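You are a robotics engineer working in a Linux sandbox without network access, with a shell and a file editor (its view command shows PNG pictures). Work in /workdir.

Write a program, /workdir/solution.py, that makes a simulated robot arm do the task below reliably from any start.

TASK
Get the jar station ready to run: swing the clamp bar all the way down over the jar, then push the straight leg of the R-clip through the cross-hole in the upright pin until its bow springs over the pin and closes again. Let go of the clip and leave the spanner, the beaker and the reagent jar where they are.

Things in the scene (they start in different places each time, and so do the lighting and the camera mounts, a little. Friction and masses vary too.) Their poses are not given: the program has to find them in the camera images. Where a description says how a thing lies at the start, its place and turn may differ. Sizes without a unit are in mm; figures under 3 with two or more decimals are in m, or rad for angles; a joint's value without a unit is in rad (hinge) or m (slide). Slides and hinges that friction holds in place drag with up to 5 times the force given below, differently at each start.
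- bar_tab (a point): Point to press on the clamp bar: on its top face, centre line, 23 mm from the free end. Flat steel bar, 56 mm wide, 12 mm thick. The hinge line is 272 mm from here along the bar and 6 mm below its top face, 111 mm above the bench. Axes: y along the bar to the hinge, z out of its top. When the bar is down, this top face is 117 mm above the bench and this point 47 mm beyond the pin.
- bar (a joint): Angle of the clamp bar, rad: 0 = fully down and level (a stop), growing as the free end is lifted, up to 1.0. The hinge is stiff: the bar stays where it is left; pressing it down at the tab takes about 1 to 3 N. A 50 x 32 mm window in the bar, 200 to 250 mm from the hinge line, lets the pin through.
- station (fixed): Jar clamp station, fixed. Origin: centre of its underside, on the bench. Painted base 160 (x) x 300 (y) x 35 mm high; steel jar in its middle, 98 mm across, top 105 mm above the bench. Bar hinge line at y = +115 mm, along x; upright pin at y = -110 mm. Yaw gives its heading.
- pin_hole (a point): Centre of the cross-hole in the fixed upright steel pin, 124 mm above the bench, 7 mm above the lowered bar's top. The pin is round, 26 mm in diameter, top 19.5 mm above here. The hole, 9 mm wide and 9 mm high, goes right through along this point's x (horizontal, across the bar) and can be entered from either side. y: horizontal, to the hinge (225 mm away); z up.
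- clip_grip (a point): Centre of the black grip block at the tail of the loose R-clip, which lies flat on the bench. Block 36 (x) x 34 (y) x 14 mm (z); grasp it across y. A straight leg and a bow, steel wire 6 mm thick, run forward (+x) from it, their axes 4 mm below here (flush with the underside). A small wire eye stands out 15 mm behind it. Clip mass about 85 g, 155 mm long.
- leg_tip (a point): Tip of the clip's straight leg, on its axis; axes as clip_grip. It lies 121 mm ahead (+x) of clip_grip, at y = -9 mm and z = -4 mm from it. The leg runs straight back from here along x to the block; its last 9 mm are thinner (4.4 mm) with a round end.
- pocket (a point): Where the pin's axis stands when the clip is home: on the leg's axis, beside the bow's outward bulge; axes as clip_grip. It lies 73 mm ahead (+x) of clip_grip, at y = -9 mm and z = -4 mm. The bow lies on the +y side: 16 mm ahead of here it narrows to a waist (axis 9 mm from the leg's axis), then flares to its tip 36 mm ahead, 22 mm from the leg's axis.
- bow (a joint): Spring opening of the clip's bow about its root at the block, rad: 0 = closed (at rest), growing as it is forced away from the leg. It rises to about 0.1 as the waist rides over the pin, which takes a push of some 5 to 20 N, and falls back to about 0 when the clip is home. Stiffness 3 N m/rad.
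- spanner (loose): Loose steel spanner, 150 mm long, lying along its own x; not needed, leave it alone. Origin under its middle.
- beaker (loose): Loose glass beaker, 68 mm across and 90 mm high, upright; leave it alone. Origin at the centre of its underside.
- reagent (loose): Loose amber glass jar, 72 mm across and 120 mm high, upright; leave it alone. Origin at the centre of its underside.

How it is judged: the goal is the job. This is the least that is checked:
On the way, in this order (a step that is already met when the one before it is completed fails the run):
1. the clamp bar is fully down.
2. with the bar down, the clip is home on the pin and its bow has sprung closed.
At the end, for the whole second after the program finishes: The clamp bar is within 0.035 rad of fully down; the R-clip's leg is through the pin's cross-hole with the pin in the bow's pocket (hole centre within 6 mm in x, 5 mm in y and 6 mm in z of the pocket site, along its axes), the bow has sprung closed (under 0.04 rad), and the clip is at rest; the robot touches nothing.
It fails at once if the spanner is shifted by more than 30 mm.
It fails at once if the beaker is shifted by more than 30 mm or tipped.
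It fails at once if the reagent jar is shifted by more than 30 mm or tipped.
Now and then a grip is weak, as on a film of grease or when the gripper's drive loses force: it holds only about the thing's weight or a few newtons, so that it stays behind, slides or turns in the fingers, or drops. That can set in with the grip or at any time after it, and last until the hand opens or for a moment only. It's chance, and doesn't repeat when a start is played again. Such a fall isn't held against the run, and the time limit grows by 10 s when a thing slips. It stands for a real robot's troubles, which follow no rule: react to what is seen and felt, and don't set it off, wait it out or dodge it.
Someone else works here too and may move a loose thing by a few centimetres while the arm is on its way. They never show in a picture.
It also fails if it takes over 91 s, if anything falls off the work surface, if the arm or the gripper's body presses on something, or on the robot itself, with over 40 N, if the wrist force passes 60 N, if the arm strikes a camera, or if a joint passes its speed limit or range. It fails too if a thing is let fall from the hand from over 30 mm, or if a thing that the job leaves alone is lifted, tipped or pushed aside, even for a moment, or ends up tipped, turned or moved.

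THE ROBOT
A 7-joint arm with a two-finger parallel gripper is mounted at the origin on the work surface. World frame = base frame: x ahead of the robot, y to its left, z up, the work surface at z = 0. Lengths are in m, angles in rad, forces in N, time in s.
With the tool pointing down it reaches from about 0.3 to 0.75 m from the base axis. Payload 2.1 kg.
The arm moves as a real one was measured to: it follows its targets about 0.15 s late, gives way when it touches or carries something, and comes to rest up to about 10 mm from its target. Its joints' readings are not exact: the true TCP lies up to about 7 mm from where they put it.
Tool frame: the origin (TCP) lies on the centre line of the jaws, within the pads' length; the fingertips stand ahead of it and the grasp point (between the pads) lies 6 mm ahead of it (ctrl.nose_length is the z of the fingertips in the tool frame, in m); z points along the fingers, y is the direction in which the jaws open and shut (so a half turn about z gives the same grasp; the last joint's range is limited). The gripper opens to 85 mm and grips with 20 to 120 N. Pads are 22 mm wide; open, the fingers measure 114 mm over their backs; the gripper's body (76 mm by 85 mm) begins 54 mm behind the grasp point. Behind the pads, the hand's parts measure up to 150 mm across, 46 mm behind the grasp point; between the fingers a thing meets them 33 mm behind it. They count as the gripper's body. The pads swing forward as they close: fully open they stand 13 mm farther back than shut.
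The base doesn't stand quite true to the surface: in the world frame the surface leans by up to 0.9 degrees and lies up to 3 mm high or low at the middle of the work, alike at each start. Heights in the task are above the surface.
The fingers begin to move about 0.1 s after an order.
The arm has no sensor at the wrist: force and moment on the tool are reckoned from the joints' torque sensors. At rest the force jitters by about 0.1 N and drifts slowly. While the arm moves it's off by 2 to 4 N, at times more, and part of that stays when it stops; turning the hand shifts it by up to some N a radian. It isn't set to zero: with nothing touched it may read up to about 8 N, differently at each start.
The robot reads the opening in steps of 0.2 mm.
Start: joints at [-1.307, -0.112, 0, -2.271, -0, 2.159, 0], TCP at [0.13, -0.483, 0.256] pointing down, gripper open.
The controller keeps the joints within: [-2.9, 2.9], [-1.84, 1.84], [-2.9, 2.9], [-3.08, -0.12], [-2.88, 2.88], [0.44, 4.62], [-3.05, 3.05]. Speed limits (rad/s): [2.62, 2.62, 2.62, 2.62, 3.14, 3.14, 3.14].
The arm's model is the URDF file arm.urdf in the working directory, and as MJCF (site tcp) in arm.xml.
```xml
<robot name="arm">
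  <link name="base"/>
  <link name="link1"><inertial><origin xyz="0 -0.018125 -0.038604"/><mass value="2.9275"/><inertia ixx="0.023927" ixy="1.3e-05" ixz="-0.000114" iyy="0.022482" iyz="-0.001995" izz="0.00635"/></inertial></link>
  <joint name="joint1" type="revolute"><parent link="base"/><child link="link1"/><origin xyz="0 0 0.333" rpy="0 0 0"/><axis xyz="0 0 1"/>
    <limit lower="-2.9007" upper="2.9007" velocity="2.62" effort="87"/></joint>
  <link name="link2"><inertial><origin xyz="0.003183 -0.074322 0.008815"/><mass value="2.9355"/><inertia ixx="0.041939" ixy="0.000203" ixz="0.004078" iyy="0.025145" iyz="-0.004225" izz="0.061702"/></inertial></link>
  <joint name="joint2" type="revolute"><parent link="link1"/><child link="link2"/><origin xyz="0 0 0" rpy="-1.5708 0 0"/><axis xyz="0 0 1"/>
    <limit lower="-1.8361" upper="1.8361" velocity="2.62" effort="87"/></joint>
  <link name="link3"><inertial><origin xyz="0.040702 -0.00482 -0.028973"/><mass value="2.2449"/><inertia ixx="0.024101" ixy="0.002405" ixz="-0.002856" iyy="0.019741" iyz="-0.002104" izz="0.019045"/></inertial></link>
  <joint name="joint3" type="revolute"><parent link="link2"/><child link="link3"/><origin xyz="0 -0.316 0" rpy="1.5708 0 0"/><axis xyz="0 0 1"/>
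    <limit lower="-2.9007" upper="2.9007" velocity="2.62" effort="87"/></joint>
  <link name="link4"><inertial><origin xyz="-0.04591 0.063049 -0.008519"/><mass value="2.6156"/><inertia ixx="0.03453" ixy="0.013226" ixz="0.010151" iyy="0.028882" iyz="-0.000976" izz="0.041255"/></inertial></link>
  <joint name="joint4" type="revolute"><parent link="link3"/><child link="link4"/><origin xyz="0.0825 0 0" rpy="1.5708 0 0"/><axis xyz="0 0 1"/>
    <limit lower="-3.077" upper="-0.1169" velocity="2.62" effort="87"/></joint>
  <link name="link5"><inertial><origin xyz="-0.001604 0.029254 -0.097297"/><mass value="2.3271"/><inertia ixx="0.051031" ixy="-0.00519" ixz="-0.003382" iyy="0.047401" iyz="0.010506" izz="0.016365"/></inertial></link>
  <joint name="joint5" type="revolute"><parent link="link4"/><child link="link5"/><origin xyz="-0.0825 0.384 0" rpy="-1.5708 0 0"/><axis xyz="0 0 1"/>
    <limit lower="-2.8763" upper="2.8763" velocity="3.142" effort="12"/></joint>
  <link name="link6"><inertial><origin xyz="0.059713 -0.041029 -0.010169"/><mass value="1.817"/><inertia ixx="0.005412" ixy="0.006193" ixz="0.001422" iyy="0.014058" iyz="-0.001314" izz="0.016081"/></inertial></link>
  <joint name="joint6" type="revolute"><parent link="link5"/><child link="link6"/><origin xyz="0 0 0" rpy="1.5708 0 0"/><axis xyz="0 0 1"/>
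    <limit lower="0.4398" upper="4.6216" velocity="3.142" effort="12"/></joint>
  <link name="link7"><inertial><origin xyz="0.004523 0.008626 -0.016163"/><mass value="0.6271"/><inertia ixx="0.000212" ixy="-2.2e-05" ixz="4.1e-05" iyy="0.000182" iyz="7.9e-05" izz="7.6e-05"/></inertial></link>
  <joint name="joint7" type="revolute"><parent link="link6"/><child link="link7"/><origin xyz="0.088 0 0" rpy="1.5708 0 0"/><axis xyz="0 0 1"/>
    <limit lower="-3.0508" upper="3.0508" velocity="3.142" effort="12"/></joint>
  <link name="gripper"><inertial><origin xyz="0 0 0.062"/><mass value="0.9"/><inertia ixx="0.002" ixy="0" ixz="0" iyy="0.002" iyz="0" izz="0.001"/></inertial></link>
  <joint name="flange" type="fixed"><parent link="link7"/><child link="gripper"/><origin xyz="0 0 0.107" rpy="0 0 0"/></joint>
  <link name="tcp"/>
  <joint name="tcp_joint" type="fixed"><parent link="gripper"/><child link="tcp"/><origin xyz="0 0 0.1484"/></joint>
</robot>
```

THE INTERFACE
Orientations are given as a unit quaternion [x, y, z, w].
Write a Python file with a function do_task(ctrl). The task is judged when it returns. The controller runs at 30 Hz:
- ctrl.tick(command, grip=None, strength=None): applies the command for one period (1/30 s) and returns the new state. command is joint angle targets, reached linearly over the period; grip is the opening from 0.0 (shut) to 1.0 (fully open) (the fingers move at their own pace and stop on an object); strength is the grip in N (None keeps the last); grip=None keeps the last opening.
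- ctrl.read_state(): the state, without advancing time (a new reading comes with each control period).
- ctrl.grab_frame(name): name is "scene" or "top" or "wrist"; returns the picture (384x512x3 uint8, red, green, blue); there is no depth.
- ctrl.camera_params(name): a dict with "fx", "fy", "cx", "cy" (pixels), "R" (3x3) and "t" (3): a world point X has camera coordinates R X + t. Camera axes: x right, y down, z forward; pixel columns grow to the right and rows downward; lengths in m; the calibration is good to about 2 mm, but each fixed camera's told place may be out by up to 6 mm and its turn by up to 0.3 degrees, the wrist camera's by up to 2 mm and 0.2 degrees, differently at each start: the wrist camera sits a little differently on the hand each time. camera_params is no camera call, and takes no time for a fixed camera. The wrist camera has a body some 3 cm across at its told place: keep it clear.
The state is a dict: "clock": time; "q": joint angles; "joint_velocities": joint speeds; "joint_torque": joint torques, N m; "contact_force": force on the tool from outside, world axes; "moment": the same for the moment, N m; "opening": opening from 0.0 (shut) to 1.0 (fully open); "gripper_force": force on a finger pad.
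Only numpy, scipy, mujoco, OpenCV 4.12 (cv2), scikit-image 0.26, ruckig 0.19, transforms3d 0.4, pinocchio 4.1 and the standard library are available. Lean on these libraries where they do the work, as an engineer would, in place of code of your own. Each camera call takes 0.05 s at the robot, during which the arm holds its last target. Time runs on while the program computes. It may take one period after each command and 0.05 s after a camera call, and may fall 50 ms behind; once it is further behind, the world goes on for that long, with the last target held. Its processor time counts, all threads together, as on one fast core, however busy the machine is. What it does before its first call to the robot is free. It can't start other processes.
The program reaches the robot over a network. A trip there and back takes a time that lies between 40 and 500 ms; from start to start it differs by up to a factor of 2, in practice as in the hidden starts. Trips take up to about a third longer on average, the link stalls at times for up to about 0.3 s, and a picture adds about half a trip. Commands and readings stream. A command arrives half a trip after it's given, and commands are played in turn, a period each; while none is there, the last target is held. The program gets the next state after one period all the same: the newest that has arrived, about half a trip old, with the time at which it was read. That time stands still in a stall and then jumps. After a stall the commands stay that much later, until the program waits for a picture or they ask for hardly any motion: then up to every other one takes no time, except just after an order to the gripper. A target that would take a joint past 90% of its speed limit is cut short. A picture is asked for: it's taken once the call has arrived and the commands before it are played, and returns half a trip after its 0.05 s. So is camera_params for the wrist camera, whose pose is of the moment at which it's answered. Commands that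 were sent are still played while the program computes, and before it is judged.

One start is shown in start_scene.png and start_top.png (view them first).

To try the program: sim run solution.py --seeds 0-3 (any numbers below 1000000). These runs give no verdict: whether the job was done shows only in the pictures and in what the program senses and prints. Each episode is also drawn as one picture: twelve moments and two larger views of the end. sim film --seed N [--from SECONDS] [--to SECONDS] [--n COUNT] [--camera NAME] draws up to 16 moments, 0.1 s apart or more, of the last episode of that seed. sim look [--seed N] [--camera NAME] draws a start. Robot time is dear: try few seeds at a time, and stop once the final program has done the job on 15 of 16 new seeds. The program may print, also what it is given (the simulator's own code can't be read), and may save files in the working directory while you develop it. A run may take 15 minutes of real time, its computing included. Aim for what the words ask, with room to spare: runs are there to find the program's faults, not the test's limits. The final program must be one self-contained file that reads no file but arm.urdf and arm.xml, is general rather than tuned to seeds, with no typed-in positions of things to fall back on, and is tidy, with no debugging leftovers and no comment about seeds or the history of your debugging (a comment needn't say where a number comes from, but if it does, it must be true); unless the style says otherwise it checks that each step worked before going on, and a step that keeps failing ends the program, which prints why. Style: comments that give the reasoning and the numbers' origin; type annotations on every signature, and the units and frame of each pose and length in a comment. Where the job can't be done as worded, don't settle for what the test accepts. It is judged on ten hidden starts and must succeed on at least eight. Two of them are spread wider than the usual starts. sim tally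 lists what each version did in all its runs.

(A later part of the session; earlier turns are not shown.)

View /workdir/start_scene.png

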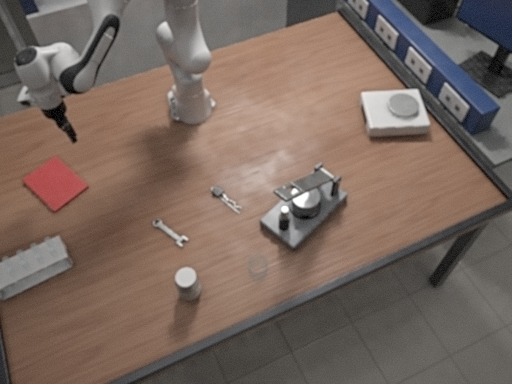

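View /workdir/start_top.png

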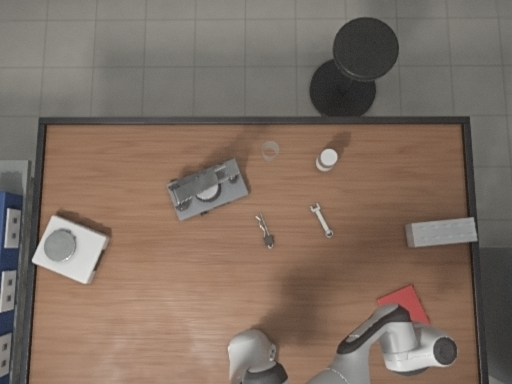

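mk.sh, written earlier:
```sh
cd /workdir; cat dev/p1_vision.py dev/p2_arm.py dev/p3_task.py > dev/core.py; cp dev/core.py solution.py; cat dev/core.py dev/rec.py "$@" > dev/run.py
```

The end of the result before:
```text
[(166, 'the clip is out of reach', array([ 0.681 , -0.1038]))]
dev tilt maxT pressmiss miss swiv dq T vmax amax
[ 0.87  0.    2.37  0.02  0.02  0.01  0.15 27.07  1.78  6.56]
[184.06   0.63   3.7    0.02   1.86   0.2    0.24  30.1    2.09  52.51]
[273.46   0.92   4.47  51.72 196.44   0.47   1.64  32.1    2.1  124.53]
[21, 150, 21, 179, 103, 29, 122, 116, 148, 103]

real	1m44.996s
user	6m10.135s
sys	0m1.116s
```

```bash
cd /workdir && wc -l dev/p*.py && cat dev/p2_arm.py
```

```bash
cd /workdir && cat dev/p3_task.py
```

```bash
cd /workdir && cat dev/p1_vision.py
```

```bash
cd /workdir && cat dev/plan.py; cat dev/slip.py; cat dev/rec.py; cat dev/mk.sh
```

```text
  527 dev/p1_vision.py
  255 dev/p2_arm.py
  609 dev/p3_task.py
   39 dev/plan.py
 1430 total


# ------------------------------------------------------------------ kinematics

ARM_MODEL = mujoco.MjModel.from_xml_path("arm.xml")
ARM_DATA = mujoco.MjData(ARM_MODEL)
# Joint range (rad), kept 0.08 inside the limits since the joints stray up to 0.05 from a target.
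LOWER, UPPER = (ARM_MODEL.jnt_range + [0.08, -0.08]).T
UPPER[3] = -0.6  # the elbow is straight, and the arm singular, at -0.47 rad
PERIOD = 1 / 30


def skew(v: Array) -> Array:
    """The matrix of the cross product with v."""
    return np.array([[0, -v[2], v[1]], [v[2], 0, -v[0]], [-v[1], v[0], 0]])


def forward(q: Array) -> Array:
    """Tool pose in the world (m) for joint angles (rad)."""
    ARM_DATA.qpos[:] = q
    mujoco.mj_kinematics(ARM_MODEL, ARM_DATA)
    tool = np.eye(4)
    tool[:3, :3], tool[:3, 3] = ARM_DATA.site_xmat[0].reshape(3, 3), ARM_DATA.site_xpos[0]
    return tool


def jacobian(q: Array) -> Array:
    """The tool's velocity and spin (world axes) per unit of joint speed."""
    forward(q)
    mujoco.mj_comPos(ARM_MODEL, ARM_DATA)
    out = np.zeros((6, 7))
    mujoco.mj_jacSite(ARM_MODEL, ARM_DATA, out[:3], out[3:], 0)
    return out


def difference(goal: Array, now: Array) -> Array:
    """Shift (m) and turn (rad) from one pose to another, in their parent's axes."""
    return np.r_[goal[:3, 3] - now[:3, 3], turn_of(goal[:3, :3] @ now[:3, :3].T)]


def inverse(tool: Array, q: Array) -> Array:
    """Joint angles near q (rad) for a tool pose (world, m), or the nearest within the limits."""
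    for _ in range(25):
        error = difference(tool, forward(q))
        if np.abs(error).max() < 2e-5:
            break
        # A joint close to its limit is given less of the work.
        ease = np.clip(np.minimum(q - LOWER, UPPER - q) / 0.2, 0.05, 1)
        j = jacobian(q)
        step = ease * (j.T @ np.linalg.solve((j * ease) @ j.T + 1e-5 * np.eye(6), error))
        q = np.clip(q + step * min(1, 0.4 / np.abs(step).max()), LOWER, UPPER)
    return q


def reaches(q: Array, tool: Array) -> bool:
    """Whether the joint angles (rad) give the tool pose (world) to 1 mm and 1 mrad."""
    return bool(np.abs(difference(tool, forward(q))).max() < 1e-3)


def best_posture(tool: Array, near: Array) -> Array | None:
    """Joint angles (rad) for a tool pose (world, m) with room to move, if it is in reach.

    With the camera facing away from the base the last joint is near half a turn, the end of its
    range; swinging the elbow sideways wins that room back.
    """
    bearing = np.arctan2(tool[1, 3], tool[0, 3])
    twist = (bearing - heading_of(tool) + np.pi) % (2 * np.pi) - np.pi
    options = []
    # Seeds for joints 3 and 2, from elbow up to well aside; the last two lean the other way round.
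    seeds = ((0.6, 0.4), (1.2, 0.5), (1.6, 0.8), (1.9, -0.5), (1.55, -0.8))
    for swing, lean in [(0, 0.2)] + [(side * a, b) for a, b in seeds for side in (1, -1)]:
        for last in (twist, twist - np.sign(twist) * 2 * np.pi):
            if abs(last) < 3.6:
                seed = np.array([bearing - swing, lean, swing, -2.0, -swing * lean, 2.2, last])
                q = inverse(tool, np.clip(seed, LOWER + 0.25, UPPER - 0.25))
                cramped = np.maximum(0.35 - np.minimum(q - LOWER, UPPER - q), 0)
                cost = (30 * cramped @ cramped + 0.2 * q[2] ** 2 + 0.4 * q[4] ** 2
                        + 0.08 * np.linalg.norm(q - near))
                if reaches(q, tool):
                    options.append((cost, q))
    return min(options, key=lambda o: o[0])[1] if options else None


def joint_path(start: Array, goal: Array) -> Array:
    """Joint angles (n, 7; rad) that lead from `start` to `goal` with the TCP on a straight line.

    Solving each point alone could jump between elbow positions. So the straight line in joint
    space is by turns smoothed and drawn a little toward the wanted places and finger directions.
    """
    count = int(np.clip(4 + 8 * np.abs(goal - start).max(), 5, 25))
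    path = np.linspace(start, goal, count)
    wanted = np.linspace(forward(start), forward(goal), count)
    for smoothing in [0.5] * count + [0.2, 0.1, 0.0, 0.0]:
        path[1:-1] += smoothing * ((path[:-2] + path[2:]) / 2 - path[1:-1])
        for q, target in zip(path[1:-1], wanted[1:-1]):
            j, tool = jacobian(q), forward(q)
            j[3:] = 0.3 * skew(tool[:3, 2]).T @ j[3:]  # 1 rad of tilt counts as 0.3 m
            error = np.r_[target[:3, 3] - tool[:3, 3], 0.3 * (unit(target[:3, 2]) - tool[:3, 2])]
            step = j.T @ np.linalg.solve(j @ j.T + 1e-3 * np.eye(6), error)
            q[:] = np.clip(q + step * min(1, 0.15 / max(np.abs(step).max(), 1e-9)), LOWER, UPPER)
    return path


def progress(speed: float, acceleration: float) -> Array:
    """Jerk-limited run from 0 to 1, a value per period; limits are per s and per s squared."""
    request, plan = ruckig.InputParameter(1), ruckig.Trajectory(1)
    request.target_position = [1.0]
    request.max_velocity, request.max_acceleration = [speed], [acceleration]
    request.max_jerk = [6 * acceleration]
    ruckig.Ruckig(1).calculate(request, plan)
    count = int(np.ceil(plan.duration / PERIOD))
    return np.array([plan.at_time(plan.duration * (i + 1) / count)[0][0] for i in range(count)])


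def between(start: Array, end: Array, share: float) -> Array:
    """Pose part of the way along the straight line and shortest turn from `start` to `end`."""
    step = share * difference(end, start)
    out = pose(rotvec=step[3:]) @ start
    out[:3, 3] = start[:3, 3] + step[:3]
    return out


# ------------------------------------------------------------------ the robot

FULL_OPENING = 85 * MM
PAD_HALF_WIDTH = 11 * MM
TRIM_LIMIT = 14 * MM  # a little over the 10 mm by which the arm may miss its target
JOINT_SPEED = 2.1  # rad/s, 80 % of the slowest joint's limit
LAG = 8  # periods from giving a target to reading its effect: 0.15 s in the arm and one trip


class Robot:
    """Moves the arm and takes pictures.

    The arm is a spring of about 1 N/mm behind some 4 N of joint friction, so on its own it stops
    several mm off. `follow` closes that gap with the joint readings.
    """

    def __init__(self, ctrl: Any) -> None:
        self.ctrl = ctrl
        self.state = ctrl.read_state()
        self.target = np.array(self.state["q"])  # joint targets last sent (rad)
        self.aim = forward(self.target)  # tool pose that is wanted (world, m)
        self.past_aims = deque([self.aim] * LAG, LAG)
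        self.trim = np.zeros(3)  # what is added to the aim to get there (world axes, m)
        self.lens = ctrl.camera_params("wrist")
        self.mount = np.linalg.inv(self.aim) @ self.told_pose(self.lens)  # camera in tool frame

    @staticmethod
    def told_pose(params: dict[str, Any]) -> Array:
        """A camera's pose in the world (m) from its parameters."""
        from_world = np.eye(4)
        from_world[:3, :3], from_world[:3, 3] = params["R"], params["t"]
        return np.linalg.inv(from_world)

    @property
    def tool(self) -> Array:
        """Tool pose (world, m) by the joint readings."""
        return forward(self.state["q"])

    @property
    def force(self) -> Array:
        """Force on the tool (world axes, N), not zeroed."""
        return np.array(self.state["contact_force"])

    @property
    def gap(self) -> float:
        """Distance between the pads (m)."""
        return self.state["opening"] * FULL_OPENING

    def send(self, q: Array) -> None:
        """Sends joint targets (rad), spread over more periods if one would be too fast."""
        count = 1 + int(np.abs(q - self.target).max() / (JOINT_SPEED * PERIOD))
        for self.target in np.linspace(self.target, q, count + 1)[1:]:
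            self.past_aims.append(self.aim)
            self.state = self.ctrl.tick(self.target)

    def order_fingers(self, gap: float, strength: float | None = None) -> None:
        """Starts the pads toward a gap (m), with a grip in N."""
        self.state = self.ctrl.tick(self.target, grip=gap / FULL_OPENING, strength=strength)

    def set_fingers(self, gap: float, strength: float | None = None) -> None:
        """As `order_fingers`, and waits until they have stopped."""
        self.order_fingers(gap, strength)
        gaps = []
        while len(gaps) < 60 and (len(gaps) < 2 * LAG or np.ptp(gaps[-6:]) > 0.3 * MM):
            self.send(self.target)
            gaps.append(self.gap)

    def rest(self) -> None:
        """Holds the target until fresh readings show the arm still."""
        start, still = self.state["clock"], 0
        for _ in range(60):
            self.send(self.target)
            calm = np.abs(self.state["joint_velocities"]).max() < 0.01
            still = still + 1 if calm else 0
            if still >= 2 and self.state["clock"] > start + LAG * PERIOD:
                return

    def travel(self, goal: Array, speed: float = 0.45) -> None:
        """Goes to joint angles (rad), with the TCP on a straight line, at up to `speed` (m/s)."""
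        path = joint_path(self.target, goal)
        places = np.array([forward(q)[:3, 3] for q in path])
        seconds = np.r_[0, np.cumsum(np.maximum(
            np.abs(np.diff(path, axis=0)).max(axis=1) / (0.85 * JOINT_SPEED),
            np.linalg.norm(np.diff(places, axis=0), axis=1) / speed + 1e-3))]
        shares = progress(1 / seconds[-1], 2.5 / seconds[-1])
        for q in PchipInterpolator(seconds, path)(shares * seconds[-1]):
            self.aim = forward(q)
            self.send(q)
        self.trim = np.zeros(3)

    def follow(self, path: Iterable[Array], stop: Callable[[], bool] = lambda: False,
               point: Sequence[float] = (0, 0, 0), gain: float | Array = 0.0,
               drift: Callable[[Array], Array] = np.zeros_like) -> bool:
        """Follows tool poses (world, m), one a period. Returns False if `stop` cut it short.

        `gain` (1/s; a number, or a 3 x 3 matrix in world axes) integrates away the error in the
        place of `point` (tool frame, m). The hand's turn, off by up to 0.03 rad, is left alone:
        correcting it too makes the wrist stick and slip, which throws the point about.
        `drift` gives joint speeds (rad/s) for joint angles; only what moves the elbow is kept.
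        """
        for aim in path:
            error = apply(self.past_aims[0], np.array(point)) - apply(self.tool, np.array(point))
            self.trim += PERIOD * np.dot(gain, np.clip(error, -5 * MM, 5 * MM))
            self.trim = np.clip(self.trim, -TRIM_LIMIT, TRIM_LIMIT)
            self.aim = aim
            self.send(inverse(pose(self.trim) @ aim, self.target + drift(self.target) * PERIOD))
            if stop():
                return False
        return True

    def line(self, goal: Array, speed: float) -> list[Array]:
        """Tool poses from the present aim straight to `goal` (world, m) at `speed` (m/s)."""
        step = difference(goal, self.aim)
        seconds = max(np.linalg.norm(step[:3]) / speed, np.linalg.norm(step[3:]) / 0.8, 0.02)
        return [between(self.aim, goal, s) for s in progress(1 / seconds, 4 / seconds)]

    def fixed_view(self, name: str) -> View:
        params = self.ctrl.camera_params(name)
        return View(self.ctrl.grab_frame(name), params, self.told_pose(params))

    def look(self) -> View:
        """Comes to rest and takes a wrist picture, with the hand marked as unusable."""
        self.rest()
        picture = self.ctrl.grab_frame("wrist")
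        self.state = self.ctrl.read_state()
        view = View(picture, self.lens, self.tool @ self.mount)
        # The hand fills the picture below the pads' near edges, except between the pads.
        inside = max(self.gap / 2 - 2 * MM, 0)
        corners = np.array([[-PAD_HALF_WIDTH - MM, y, self.ctrl.nose_length]
                            for y in (inside, -inside)])
        (left, row), (right, _) = view.project(apply(self.tool, corners)).astype(int)
        view.usable[row:, :left] = view.usable[row:, right:] = view.usable[row + 80:] = 0
        return view
```

```text


# ------------------------------------------------------------------ the job

OPEN_GAP = 52 * MM  # 9 mm clear on each side of the block, yet narrow among the other things
GRIP = 100.0  # N; the pads must keep the clip from turning when its tip, 121 mm out, is pushed
LIGHT_GRIP = 20.0  # N, the least there is: it lets the bench turn a drooping clip level again
CARRY_HEIGHT = 0.17  # m, of the clip above the bench: the pin's top is 26 mm lower
# Places of the leg's tip along the hole's axis (m; 0 is the pin's axis, -13 mm its near side).
STANDOFF = -52 * MM  # leaves the servo 3 s of creeping before the pin
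THROUGH = 14 * MM  # out at the far side, so the clip would stay if let go; the bow is still free
HOME = LEG_TIP[0] - POCKET[0] + 0.5 * MM  # the pocket has more room behind the pin than ahead
# Where to try for the hole (its y and z, m); the round tip finds its own way over some 3 mm.
SEARCH = np.array([(0, 0), (0, 3.5), (0, -3), (0, 7), (3, 0.5), (-3, 0.5)]) * MM
# Droop (rad) that is still no slip, where the fit sees the clip against the bench and against the
# station. Such fits of a firmly held clip scatter from -0.05 to 0.01 and from -0.04 to 0.04.
FINE, COARSE = (-0.09, 0.03), (-0.14, 0.12)
# The hand as boxes (tool frame, m): middle in x and y, half sizes in x and y, and how far behind
# the fingertips each begins. From the task, except the linkage's size, which is judged by eye.
HAND_PARTS = np.array([(0, 0, 11, 41, 0),  # fingers, at OPEN_GAP
                       (0, 0, 20, 72, 40),  # linkage
                       (0, 0, 38, 43, 73),  # body
                       (-66, 16, 16, 16, 126)]) * MM  # camera
HALF_TURN = pose(rotvec=(np.pi, 0, 0))


class Slipped(Failure):
    """The clip has moved in the fingers or has left them."""


def hand_down(frame: Array, xyz: Sequence[float]) -> Array:
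    """Tool pose (world, m) at `xyz` (m) of `frame`, along its -z, with the camera on its +x."""
    return frame @ pose(xyz, (0, np.pi, 0))


def raised(frame: Array, height: float) -> Array:
    """A world pose moved up by `height` (m)."""
    return pose((0, 0, height)) @ frame


def backed(tool: Array, distance: float) -> Array:
    """A tool pose moved back along the fingers by `distance` (m)."""
    return tool @ pose((0, 0, -distance))


def level(frame: Array) -> Array:
    """A world pose with its place and heading kept and its z straight up."""
    return pose(frame[:3, 3], (0, 0, heading_of(frame)))


class Job:
    """Lowers the bar, measures the pin, fetches the clip and pushes it home.

    The pin and the held clip are both measured by the wrist camera, and the pin from the posture
    that later inserts the clip, so the errors of the camera's mount and of the joint readings
    (up to 2 and 7 mm) mostly cancel. The hole leaves only 1.5 mm around the leg.
    """

    def __init__(self, ctrl: Any) -> None:
        self.robot = Robot(ctrl)
        self.nose = ctrl.nose_length  # fingertips ahead of the TCP (m)
        self.parked = self.robot.target  # the start posture hides nothing from the top camera
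        top, scene = self.robot.fixed_view("top"), self.robot.fixed_view("scene")
        self.station = find_station(top, scene)
        if self.station.share < 0.55:
            raise Failure("the fixed cameras don't show the station")
        self.station.frame[2, 3] = 0.0  # the fitted height only soaked up the cameras' errors
        self.sightings = self.sight_clip(top)
        self.held = np.eye(4)  # clip pose in the tool frame (m)
        self.taken_at = np.eye(4)  # tool pose (world, m) at which the clip left the bench
        self.taken_posture = self.parked  # joint angles (rad) just above that pose
        posture = best_posture(self.over_pin(-30 * MM), self.parked)
        if posture is None:
            raise Failure("the pin is out of reach")
        self.posture = posture  # joint angles (rad) halfway through the insertion

    # ---- geometry

    @property
    def hole(self) -> Array:
        """Pose of the hole's centre (world, m), with x pointing away from the robot."""
        frame = self.station.frame @ pose(HOLE)
        return frame if frame[:2, 0] @ frame[:2, 3] > 0 else frame @ pose(rotvec=(0, 0, np.pi))

    def over_pin(self, x: float = 0.0, z: float = 0.0) -> Array:
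        """Tool pose (world, m) for holding the clip home, moved by x, z (hole frame, m)."""
        return hand_down(self.hole, [x, 0, z + self.nose - 5 * MM] - POCKET)

    def on_bar(self, angle: float) -> Array:
        """Tool pose (world, m) with the shut fingertips on the tab of a bar at `angle` (rad)."""
        # On a sloping bar the fingers' outer edge touches, 12 mm from their middle.
        tips = apply(bar_frame(angle), np.array([0, -276, 6]) * MM)
        tips[1] += 12 * MM * min(1, angle / 0.3)
        place = apply(np.linalg.inv(self.hole) @ self.station.frame, tips)
        tool = hand_down(self.hole, place)
        # Turning the hand with its bearing from the base keeps the last joint off its limit, and
        # leaning it back as it rises keeps the wrist within reach.
        turned = tool @ pose(rotvec=(0, 0, -self.swung(tool)[0]))
        return backed(turned @ pose(rotvec=(0, -0.35 * angle, 0)), self.nose)

    def to_grasp(self, clip: Array) -> Array:
        """Tool pose (world, m) for gripping the block of a clip (world, m).

        The hand stands upright, or leans along the clip as little as will clear the station.
        """
        def leaning(angle: float) -> Array:
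            # The pads' lowest corner stops 2 mm above the block's underside. At this gap the
            # fingertips are about 1 mm short of their place when shut.
            tips = -BLOCK[2] + 1 * MM + PAD_HALF_WIDTH * abs(np.sin(angle))
            return hand_down(level(clip), (0, 0, tips)) @ pose(rotvec=(0, angle, 0)) @ pose(
                (0, 0, -self.nose))

        # 12 mm covers what the arm strays; of the poses that have it, the first is the best.
        return max((leaning(a) for a in (0, 0.12, -0.12, 0.24, -0.24, 0.36, -0.36, 0.48, -0.48)),
                   key=lambda tool: min(self.clearance(tool), 12 * MM))

    def clearance(self, tool: Array) -> float:
        """Least room (m) between the station and the hand coming along its axis to `tool`."""
        points = apply(np.linalg.inv(tool) @ self.station.frame, STATION_TOPS)[:, None]
        beside = (np.abs(points[..., :2] - HAND_PARTS[:, :2]) - HAND_PARTS[:, 2:4]).max(axis=2)
        ahead = HAND_PARTS[:, 4] - (self.nose - points[..., 2])
        return float(np.maximum(beside, ahead).min())

    def tip_at(self, x: float, y: float = 0.0, z: float = 0.0) -> Array:
        """Tool pose (world, m) that lines up the held leg with its tip at x, y, z (hole frame)."""
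        upside_down = self.held[2, 2] > 0  # it can land that way after a drop
        leg = self.hole @ pose((x, y, z)) @ (HALF_TURN if upside_down else np.eye(4))
        return leg @ pose(-LEG_TIP) @ np.linalg.inv(self.held)

    def tip(self) -> Array:
        """Where the held leg's tip is now (hole frame, m)."""
        return apply(np.linalg.inv(self.hole) @ self.robot.tool @ self.held, LEG_TIP)

    def usual_posture(self, tool: Array) -> Array:
        """Joint angles (rad) for a tool pose (world, m) with the elbow as it is at the pin."""
        return inverse(tool, self.posture + self.swung(tool))

    def swung(self, tool: Array) -> Array:
        """The turn of joint 1 (rad, as joint angles) from the pin to a tool pose (world, m)."""
        turn = np.arctan2(tool[1, 3], tool[0, 3]) - np.arctan2(self.hole[1, 3], self.hole[0, 3])
        return np.eye(7)[0] * turn

    def rise(self, height: float = CARRY_HEIGHT) -> None:
        """Backs the hand out until the fingertips are at least at `height` (world, m)."""
        robot = self.robot
        missing = (height + self.nose - robot.aim[2, 3]) / -robot.aim[2, 2]
        if missing > 0:
            robot.follow(robot.line(backed(robot.aim, missing), 0.25))

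    # ---- the bar

    def lower_bar(self) -> None:
        robot = self.robot
        robot.order_fingers(0, 40)
        # From 80 mm on the robot's side the camera looks straight down on the bar.
        tab = self.on_bar(self.station.angle)
        lookout = hand_down(level(tab), (80 * MM, 0, 45 * MM)) @ pose(rotvec=(0, 0, np.pi))
        robot.travel(self.usual_posture(lookout), 0.6)
        self.station = refind_station(robot.look(), self.station)
        if self.station.share < 0.5:
            raise Failure("the wrist camera doesn't show the station where it should be")
        for attempt in range(3):
            touched = self.press_bar(extra=6.0 + 4 * attempt)
            _, y, z = apply(np.linalg.inv(self.station.frame), touched)
            self.station.angle = max(0.0, np.arctan2(z - BAR_TOP, HINGE[1] - y))
            # The station's height is still some 3 mm in doubt, so a picture has the last word.
            if self.station.angle < 0.04 and self.survey_pin(touched):
                return
        raise Failure(f"the bar stays up at {self.station.angle:.2f} rad")

    def press_bar(self, extra: float) -> Array:
        """Swings the bar down and presses it on its stop with `extra` N over the hinge's drag.

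        Returns where the fingertips stopped (world, m).
        """
        robot = self.robot
        start = self.station.angle + 0.15  # 40 mm off the tab
        free = robot.force
        loads = [0.0]

        def pressing(limit: float) -> bool:
            loads.append(float((robot.force - free)[2]))
            return bool(np.linalg.norm(robot.force - free) > 26 or loads[-1] > limit)

        def elbow(q: Array) -> Array:
            return 1.5 * (self.posture + self.swung(robot.aim) - q)

        robot.follow(robot.line(self.on_bar(start), 0.2), drift=elbow)
        swing = [self.on_bar(start + s * (0.025 - start))
                 for s in progress(0.4 / start, 1.0 / start)]
        if robot.follow(swing, lambda: pressing(26), drift=elbow):
            # The drag is 15 N at most. At 12 mm/s the late readings add some 5 N to the limit.
            limit = np.clip(np.median(loads[-20:]), 5, 15) + extra
            robot.follow(robot.line(raised(self.on_bar(0), -25 * MM), 0.012),
                         stop=lambda: pressing(limit))
        touched = apply(robot.tool, np.array([0, 0, self.nose]))
        robot.follow(robot.line(raised(robot.tool, 45 * MM), 0.15))
        return touched

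    def survey_pin(self, touched: Array) -> bool:
        """Measures the station from where the clip will be put in. True if the bar is down.

        `touched` is a point on the pressed bar (world, m).
        """
        robot = self.robot
        robot.travel(inverse(self.over_pin(-10 * MM, 45 * MM), self.posture), 0.3)
        views = [robot.look()]
        down = slide_station(views[0], Station(self.station.frame, 0.0), station_edges(0), 12 * MM)
        seen = fit_station(views, down, (0.005, 0.005, 0.005, 0.002, 0.002, 0.01, 0.01),
                           (8, 6, 4, 3, 2))
        if seen.angle > 0.025:
            self.station.angle = seen.angle
            return False
        robot.travel(inverse(self.over_pin(), self.posture), 0.2)
        views.append(robot.look())
        # From above, height shows only in the parts' size, to about 1 mm. The fingertips have felt
        # it about as well, but their error doesn't cancel with the camera's. Split the difference.
        felt = apply(np.linalg.inv(seen.frame), touched)[2] - BAR_TOP
        print('   vis', 1e3 * apply(seen.frame, HOLE), round(seen.angle, 3), 'touch-vis', round(1e3 * felt, 1))
        self.station = fit_station(views, Station(raised(seen.frame, 0.4 * min(felt, 4 * MM)), 0.0),
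                                   (0.005, 0.005, 1e-5, 3e-4, 3e-4, 0.01, 1e-5), (6, 4, 3, 2.5, 2.5))
        if self.station.share < 0.45:
            raise Failure("the pictures of the pin don't match the station")
        return True

    # ---- fetching the clip

    def sight_clip(self, view: View) -> list[Array]:
        """Rough poses (world, m) worth a closer look, from a fixed camera; the best is first."""
        found = search_clip(view, *bench_grid(3 * MM), self.station.frame)
        return [clip for score, clip in found[:2] if score > 0.08]

    def see_lying_clip(self, near: Array) -> Array | None:
        """Pose (world, m) of the clip by a wrist picture, if it lies within 0.1 m of `near`."""
        view = self.robot.look()
        xs, ys = (near[k, 3] + steps(0.1, 2 * MM) for k in (0, 1))
        found = search_clip(view, xs, ys, self.station.frame)
        if not found or found[0][0] < 0.15:
            return None
        # The search is misled by the block's sides and shadow by up to about 8 mm.
        flat = level(found[0][1])
        rough = best_clip(view, flat, x=steps(9 * MM, 1.5 * MM), y=steps(4.5 * MM, 1.5 * MM),
                          z=steps(6 * MM, 6 * MM), yaw=steps(0.06, 0.02))
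        clip, share = fit_clip(view, rough, (0.005, 0.005, 0.005, 0.002, 0.002, 0.05))
        if share < 0.7:
            # After a drop it may lie upside down, or with its wires up on something.
            for side in (rough, flat @ HALF_TURN):
                guess = best_clip(view, side, x=steps(8 * MM, 2 * MM), y=steps(3 * MM, 3 * MM),
                                  pitch=steps(0.6, 0.1), yaw=steps(0.15, 0.025))
                other, fits = fit_clip(view, guess, (0.005, 0.005, 0.003, 0.02, 0.02, 0.05))
                if fits > share + 0.1:
                    clip, share = other, fits
        return clip if share > 0.55 else None

    def hover_over(self, clip: Array, height: float) -> None:
        """Takes the open hand to `height` (m) above the grasp of a clip (world, m)."""
        robot = self.robot
        grasp = self.to_grasp(clip)
        step = difference(np.linalg.inv(grasp) @ robot.aim, np.eye(4))
        if (np.linalg.norm(step[:2]) > 15 * MM or np.linalg.norm(step[3:]) > 0.2
                or not reaches(inverse(grasp, robot.target), grasp)):
            posture = best_posture(backed(grasp, 30 * MM), robot.target)
            if posture is None:
                raise Failure("the clip is out of reach")
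            self.rise(0.16)  # above the pin, the tallest thing about
            robot.travel(inverse(backed(grasp, 0.16 / -grasp[2, 2]), posture))
        if height < 0.16:
            robot.follow(robot.line(backed(grasp, height), 0.18))

    def find_clip(self) -> Array:
        """Pose (world, m) of the clip on the bench, with the hand ending above it."""
        robot = self.robot
        for camera in (None, "top", "scene"):
            if camera:
                self.rise(0.2)
                robot.travel(np.r_[self.parked[:6], robot.target[6]], 0.6)
                robot.rest()
                self.sightings = self.sight_clip(robot.fixed_view(camera))
            while self.sightings:
                rough = self.sightings.pop(0)
                if best_posture(self.to_grasp(rough), robot.target) is not None:
< truncated lines 282-312 >
...world, m) and grips it."""
        robot = self.robot
        grasp, free = self.to_grasp(clip), robot.force
        # Off centre, one pad would push the clip askew, and friction would keep it so.
        self.centre_on(backed(grasp, 18 * MM))
        if not robot.follow(robot.line(grasp, 0.02) + [grasp] * LAG,
                            lambda: (robot.force - free)[2] > 12, (0, 0, self.nose), 1.8):
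            robot.rest()
            if robot.tool[2, 3] - grasp[2, 3] > 6 * MM:  # not the bench, but the block's top
                raise Slipped("a finger landed on something")
        robot.set_fingers(0, GRIP)
        if abs(robot.gap - 2 * BLOCK[1]) > 6 * MM:
            raise Slipped(f"the fingers closed to {robot.gap / MM:.0f} mm, not on the block")
        self.held = np.linalg.inv(robot.tool) @ clip

    def pick_up(self) -> None:
        robot = self.robot
        robot.order_fingers(OPEN_GAP)
        clip = self.reach_clip()
        self.sightings, self.taken_at = [clip], self.to_grasp(clip)
        self.taken_posture = robot.target
        self.close_on(clip)
        # A short lift shows whether the grip holds while a fall would do no harm.
        robot.follow(robot.line(backed(self.taken_at, 28 * MM), 0.1))
        view = robot.look()
        # Closing centres the block and may turn it a little. Its pitch and height in the fingers
        # stay as they were on the bench, which is surer than a picture, unless the grip gives.
        guess = best_clip(view, robot.tool @ self.held, x=steps(4 * MM, 2 * MM),
                          y=steps(7.5 * MM, 1.5 * MM), yaw=steps(0.12, 0.015))
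        clip, share = fit_clip(view, guess, (0.005, 0.003, 0.003, 0.002, 0.0005, 0.02))
        seen = np.linalg.inv(robot.tool) @ clip
        # With the pitch held fixed, a droop shows as a drop of half that of the tip.
        if share < 0.65 or abs(seen[2, 3] - self.held[2, 3]) > 2.5 * MM:
            self.held = self.see_held_clip(view)
            raise Slipped("the clip didn't come up with the hand as it lay")
        self.held = seen
        self.check_grip(view, FINE)
        if robot.state["gripper_force"] < GRIP / 2:
            raise Slipped("the grip has lost its force")

    def see_held_clip(self, view: View) -> Array:
        """Clip pose in the tool frame (m), wherever it has slid, turned or drooped in the pads."""
        tool = self.robot.tool
        down = -np.sign(self.held[2, 2])  # the sign of a droop in the clip's own axes

        def refined(guess: Array) -> tuple[Array, float]:
            # Between the black pads the block's outline is too vague to count for much.
            return fit_clip(view, guess, (0.003, 0.001, 0.0002, 0.002, 0.2, 0.01), block_trust=0.05)

        clip, share = refined(best_clip(view, tool @ self.held, y=steps(3 * MM, 1.5 * MM),
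                                        yaw=steps(0.09, 0.015)))
        if share < 0.85:
            # A slipping block also squares itself between the pads.
            square = self.held @ pose(rotvec=(0, 0, np.arcsin(self.held[1, 0]) * -down))
            guess = best_clip(view, tool @ square, x=np.arange(-26, 11, 2) * MM,
                              z=-down * np.array([0, 6 * MM]),
                              pitch=down * np.r_[steps(0.3, 0.06), np.arange(0.4, 1.7, 0.1)])
            other, fits = refined(guess)
            if fits > share + 0.05:
                clip, share = other, fits
        if share < 0.45:  # held but not seen: it hangs straight down, behind the fingers
            return self.held @ pose(rotvec=(0, down * np.pi / 2, 0))
        return np.linalg.inv(tool) @ clip

    def check_grip(self, view: View, droops: tuple[float, float]) -> None:
        """Raises Slipped if the clip has slid, or drooped out of a range (rad). Updates `held`."""
        seen = self.see_held_clip(view)
        change = np.linalg.inv(self.held) @ seen
        slide, (_, pitch, yaw) = np.linalg.norm(change[:3, 3]), turn_of(change)
        droop = -np.sign(self.held[2, 2]) * pitch
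        if self.robot.gap < 2 * BLOCK[1] - 7 * MM:
            self.held = seen
            raise Slipped("the block has left the fingers")
        if slide > 3.5 * MM or not droops[0] < droop < droops[1]:
            self.held = seen
            raise Slipped(f"the clip slid {slide / MM:.0f} mm and drooped {droop:.2f} rad")
        if abs(yaw) > 0.012:  # a block gripped askew may snap square, which only changes the aim
            self.held = self.held @ pose((0, change[1, 3], 0), (0, 0, yaw))

    def put_back(self) -> None:
        """Lays a badly held clip down where it was taken, and opens the hand."""
        robot = self.robot
        away = np.linalg.inv(self.taken_at) @ robot.aim
        carried = np.linalg.norm(away[:3, 3]) > 40 * MM
        if robot.gap < 3 * MM:
            if carried:
                self.sightings = []  # it fell somewhere on the way
        elif not carried:
            robot.order_fingers(0, LIGHT_GRIP)
            robot.follow(robot.line(self.taken_at, 0.06))
            robot.rest()
        else:
            self.lay_down()
        robot.set_fingers(OPEN_GAP)

    def lay_down(self) -> None:
        """Sets a drooping clip on its tip and lowers the block in an arc about that tip."""
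        robot = self.robot
        leg = apply(self.taken_at @ self.held, LEG_TIP) - apply(self.taken_at @ self.held, 0 * LEG_TIP)
        ahead = -level(self.taken_at)[:3, 0]
        length, droop = np.linalg.norm(leg), np.arctan2(-leg[2], leg @ ahead)

        def pivoted(angle: float) -> Array:
            """Tool pose (world, m) that keeps the tip on one spot at this droop (rad)."""
            return pose(length * ((1 - np.cos(angle)) * ahead + [0, 0, np.sin(angle)])) @ self.taken_at

        start = float(np.clip(droop + 0.25, 0.25, np.pi / 2))  # 0.25 rad for the doubt in the droop
        height = CARRY_HEIGHT + 0.6 * length * np.sin(start)
        self.rise(height)
        above = pivoted(start)
        above[2, 3] = height + self.nose
        robot.travel(inverse(above, self.taken_posture))
        free = robot.force
        robot.follow(robot.line(raised(pivoted(start), 10 * MM), 0.15))
        robot.order_fingers(0, LIGHT_GRIP)
        arc = [pivoted(start * (1 - s)) for s in progress(0.6 / start, 2 / start)]
        robot.follow(robot.line(arc[0], 0.05) + arc,
                     lambda: bool(np.linalg.norm(robot.force - free) > 25))
        robot.rest()

    # ---- putting the clip in

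    def carry_to_pin(self) -> None:
        robot = self.robot
        posture = self.posture
        if abs(self.held[2, 0]) > 0.08:  # gripped at a lean, so the arm must stand differently
            posture = best_posture(self.tip_at(THROUGH), self.posture)
        if posture is None or not reaches(inverse(self.tip_at(STANDOFF), posture),
                                          self.tip_at(STANDOFF)):
            raise Slipped("the pin is out of reach with the clip held this way")
        self.rise()
        robot.travel(inverse(raised(self.tip_at(STANDOFF), CARRY_HEIGHT - HOLE[2]), posture))

    def thread(self) -> bool:
        """Gets the leg through the hole, trying other places round it if the tip meets the pin.

        Returns whether the grip is still good then.
        """
        robot = self.robot
        for y, z in SEARCH:
            robot.follow(robot.line(self.tip_at(STANDOFF, y, z), 0.1))
            self.check_grip(robot.look(), FINE)
            self.creep_in(y, z)
            # A weak grip lets the hand go on while the clip stays behind.
            view, expected = robot.look(), robot.tool @ self.held
            try:
                self.check_grip(view, COARSE)
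            except Slipped:
                clip = self.see_threaded_clip(view, expected)
                if clip is None or self.depth_of(clip) < THROUGH - 8 * MM:
                    raise
                self.held = np.linalg.inv(robot.tool) @ clip
                return False
            depth, aside, _ = self.tip()
            if depth > THROUGH - 5 * MM and abs(aside) < 6 * MM:
                return True
            print(f"The tip missed the hole {depth / MM:.0f} mm along; trying beside that.")
            robot.follow(robot.line(pose(-15 * MM * self.hole[:3, 0]) @ robot.aim, 0.05))
        raise Failure("the leg doesn't find the hole")

    def creep_in(self, y: float, z: float) -> None:
        """Advances the tip along the line at y, z (hole frame, m) until it is through or stuck."""
        robot, axis = self.robot, self.hole[:3, 0]
        point = apply(self.held, LEG_TIP)
        # Joints that keep sliding one way don't stick, and so answer to small corrections. The
        # advance sees to some; swinging the elbow, away from the last joint's limit, to the rest.
        idle = np.linalg.svd(jacobian(robot.target))[2][-1]
        swing = -0.045 * idle * np.sign(idle[6] * robot.target[6])
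        path = iter(robot.line(self.tip_at(THROUGH + 20 * MM, y, z), 0.013))
        pushes: list[float] = []

        def stuck() -> bool:
            """True at more push than guiding the round tip in takes, or if it slides off aside."""
            pushes.append(-robot.force @ axis)
            depth, aside, _ = self.tip()
            return pushes[-1] > np.median(pushes) + 9 or (depth > -PIN_RADIUS and abs(aside) > 7 * MM)

        def drift(_: Array) -> Array:
            return swing

        def past(x: float) -> Callable[[], bool]:
            return lambda: stuck() or self.tip()[0] > x

        # The first 0.7 s only take up the joints' friction.
        robot.follow(itertools.islice(path, 21), stuck, drift=drift)
        sideways = 2.2 * (np.eye(3) - np.outer(axis, axis))
        robot.follow(path, past(-PIN_RADIUS - 2 * MM), point, sideways, drift)
        # From the pin on, the hole guides the leg and the servo would only fight it.
        robot.follow(path, past(THROUGH - 3 * MM), drift=drift)

    def push_home(self) -> None:
        """Pushes the threaded clip until the pin is in its pocket."""
        robot, axis, free = self.robot, self.hole[:3, 0], self.robot.force

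        def onward(distance: float) -> list[Array]:
            return robot.line(pose(distance * axis) @ robot.aim, 0.015)

        # Until the waist is over the pin, 16 mm before home, the arm winds up like a spring.
        # Stopping there leaves the rest of the way for it to unwind.
        if self.tip()[0] < HOME - 16 * MM:
            robot.follow(onward(HOME + 15 * MM - self.tip()[0]),
                         lambda: self.tip()[0] > HOME - 16 * MM or (free - robot.force) @ axis > 30)
            robot.rest()
        if self.tip()[0] < HOME - 18 * MM:
            raise Failure("the bow doesn't spring over the pin")
        # The pocket's rear slope is too gentle to feel, so the last mm go by the joint readings.
        for _ in range(6):
            short = HOME - self.tip()[0]
            if abs(short) < 1.5 * MM:
                return
            robot.follow(onward(0.9 * short + np.sign(short) * 0.5 * MM))
            robot.rest()

    def see_threaded_clip(self, view: View, expected: Array) -> Array | None:
        """Pose (world, m) of the clip, at `expected` or short of it, if its leg is in the hole."""
        def hole_in(clip: Array) -> Array:
            return apply(np.linalg.inv(clip), self.hole[:3, 3])

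        # The leg can only slide in the hole and tilt about it by its play, 3 mm in 26.
        guess = best_clip(view, expected, hole_in(expected), x=np.arange(-34, 9, 1.5) * MM,
                          pitch=steps(0.15, 0.05), yaw=steps(0.09, 0.03))
        clip, share = fit_clip(view, guess, (0.003, 0.002, 0.0005, 0.05, 0.04, 0.03),
                               hole_in(guess), 1.0)
        return clip if share > 0.5 and abs(hole_in(clip)[1] - LEG_TIP[1]) < 5 * MM else None

    def depth_of(self, clip: Array) -> float:
        """How far the tip of a threaded clip (world, m) is past the pin's axis (m)."""
        return float((LEG_TIP - apply(np.linalg.inv(clip), self.hole[:3, 3]))[0])

    def let_go(self) -> Array:
        """Opens the hand and returns the pose (world, m) in which the clip hangs on the pin."""
        robot = self.robot
        expected = robot.tool @ self.held
        robot.set_fingers(OPEN_GAP)
        clip = self.see_threaded_clip(robot.look(), expected)
        if clip is None:
            # From higher up more of the clip shows.
            robot.follow(robot.line(raised(robot.aim, 30 * MM), 0.1))
            clip = self.see_threaded_clip(robot.look(), expected)
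        if clip is None:
            raise Slipped("the picture doesn't show the clip on the pin")
        return clip

    def seat(self, gripped: bool) -> None:
        """Pushes the threaded clip home and lets go, gripping anew if it slid in the fingers."""
        robot = self.robot
        for _ in range(4):
            if gripped:
                self.push_home()
            clip = self.let_go()
            short = HOME - self.depth_of(clip)
            # In the pocket the pin has room from 3 mm short of this aim to 5 mm beyond it.
            if -4 * MM < short < 4.5 * MM:
                return
            print(f"The clip is {short / MM:.0f} mm from home; gripping it again.")
            grasp = self.to_grasp(clip)
            self.centre_on(raised(grasp, 16 * MM))
            robot.follow(robot.line(grasp, 0.02) + [grasp] * LAG, point=(0, 0, self.nose), gain=1.8)
            robot.set_fingers(0, GRIP)
            self.held = np.linalg.inv(robot.tool) @ clip
            gripped = abs(robot.gap - 2 * BLOCK[1]) < 6 * MM
            if gripped:
                robot.follow(robot.line(self.tip_at(HOME - short), 0.02))
        raise Failure("the clip doesn't go home")

    def run(self) -> None:
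        robot = self.robot
        self.lower_bar()
        for _ in range(5):
            try:
                self.pick_up()
                self.carry_to_pin()
                self.seat(self.thread())
                break
            except Slipped as slip:
                print(f"Starting over with the clip: {slip}.")
                self.withdraw()
                self.put_back()
        else:
            raise Failure("the clip keeps slipping")
        robot.follow(robot.line(raised(robot.aim, 60 * MM), 0.1))
        robot.rest()

    def withdraw(self) -> None:
        """Backs the hand away from the pin along the hole's axis, if it is there."""
        robot = self.robot
        x, y, z = apply(np.linalg.inv(self.hole), robot.aim[:3, 3])
        back = x - (STANDOFF - LEG_TIP[0])
        if back > 0 and x < 0 and abs(y) < 30 * MM and abs(z - self.nose) < 30 * MM:
            robot.follow(robot.line(pose(-back * self.hole[:3, 0]) @ robot.aim, 0.04))


def do_task(ctrl: Any) -> None:
    try:
        Job(ctrl).run()
        print("The bar is down and the clip is home.")
    except Failure as failure:
        print(f"Stopped: {failure}.")
```

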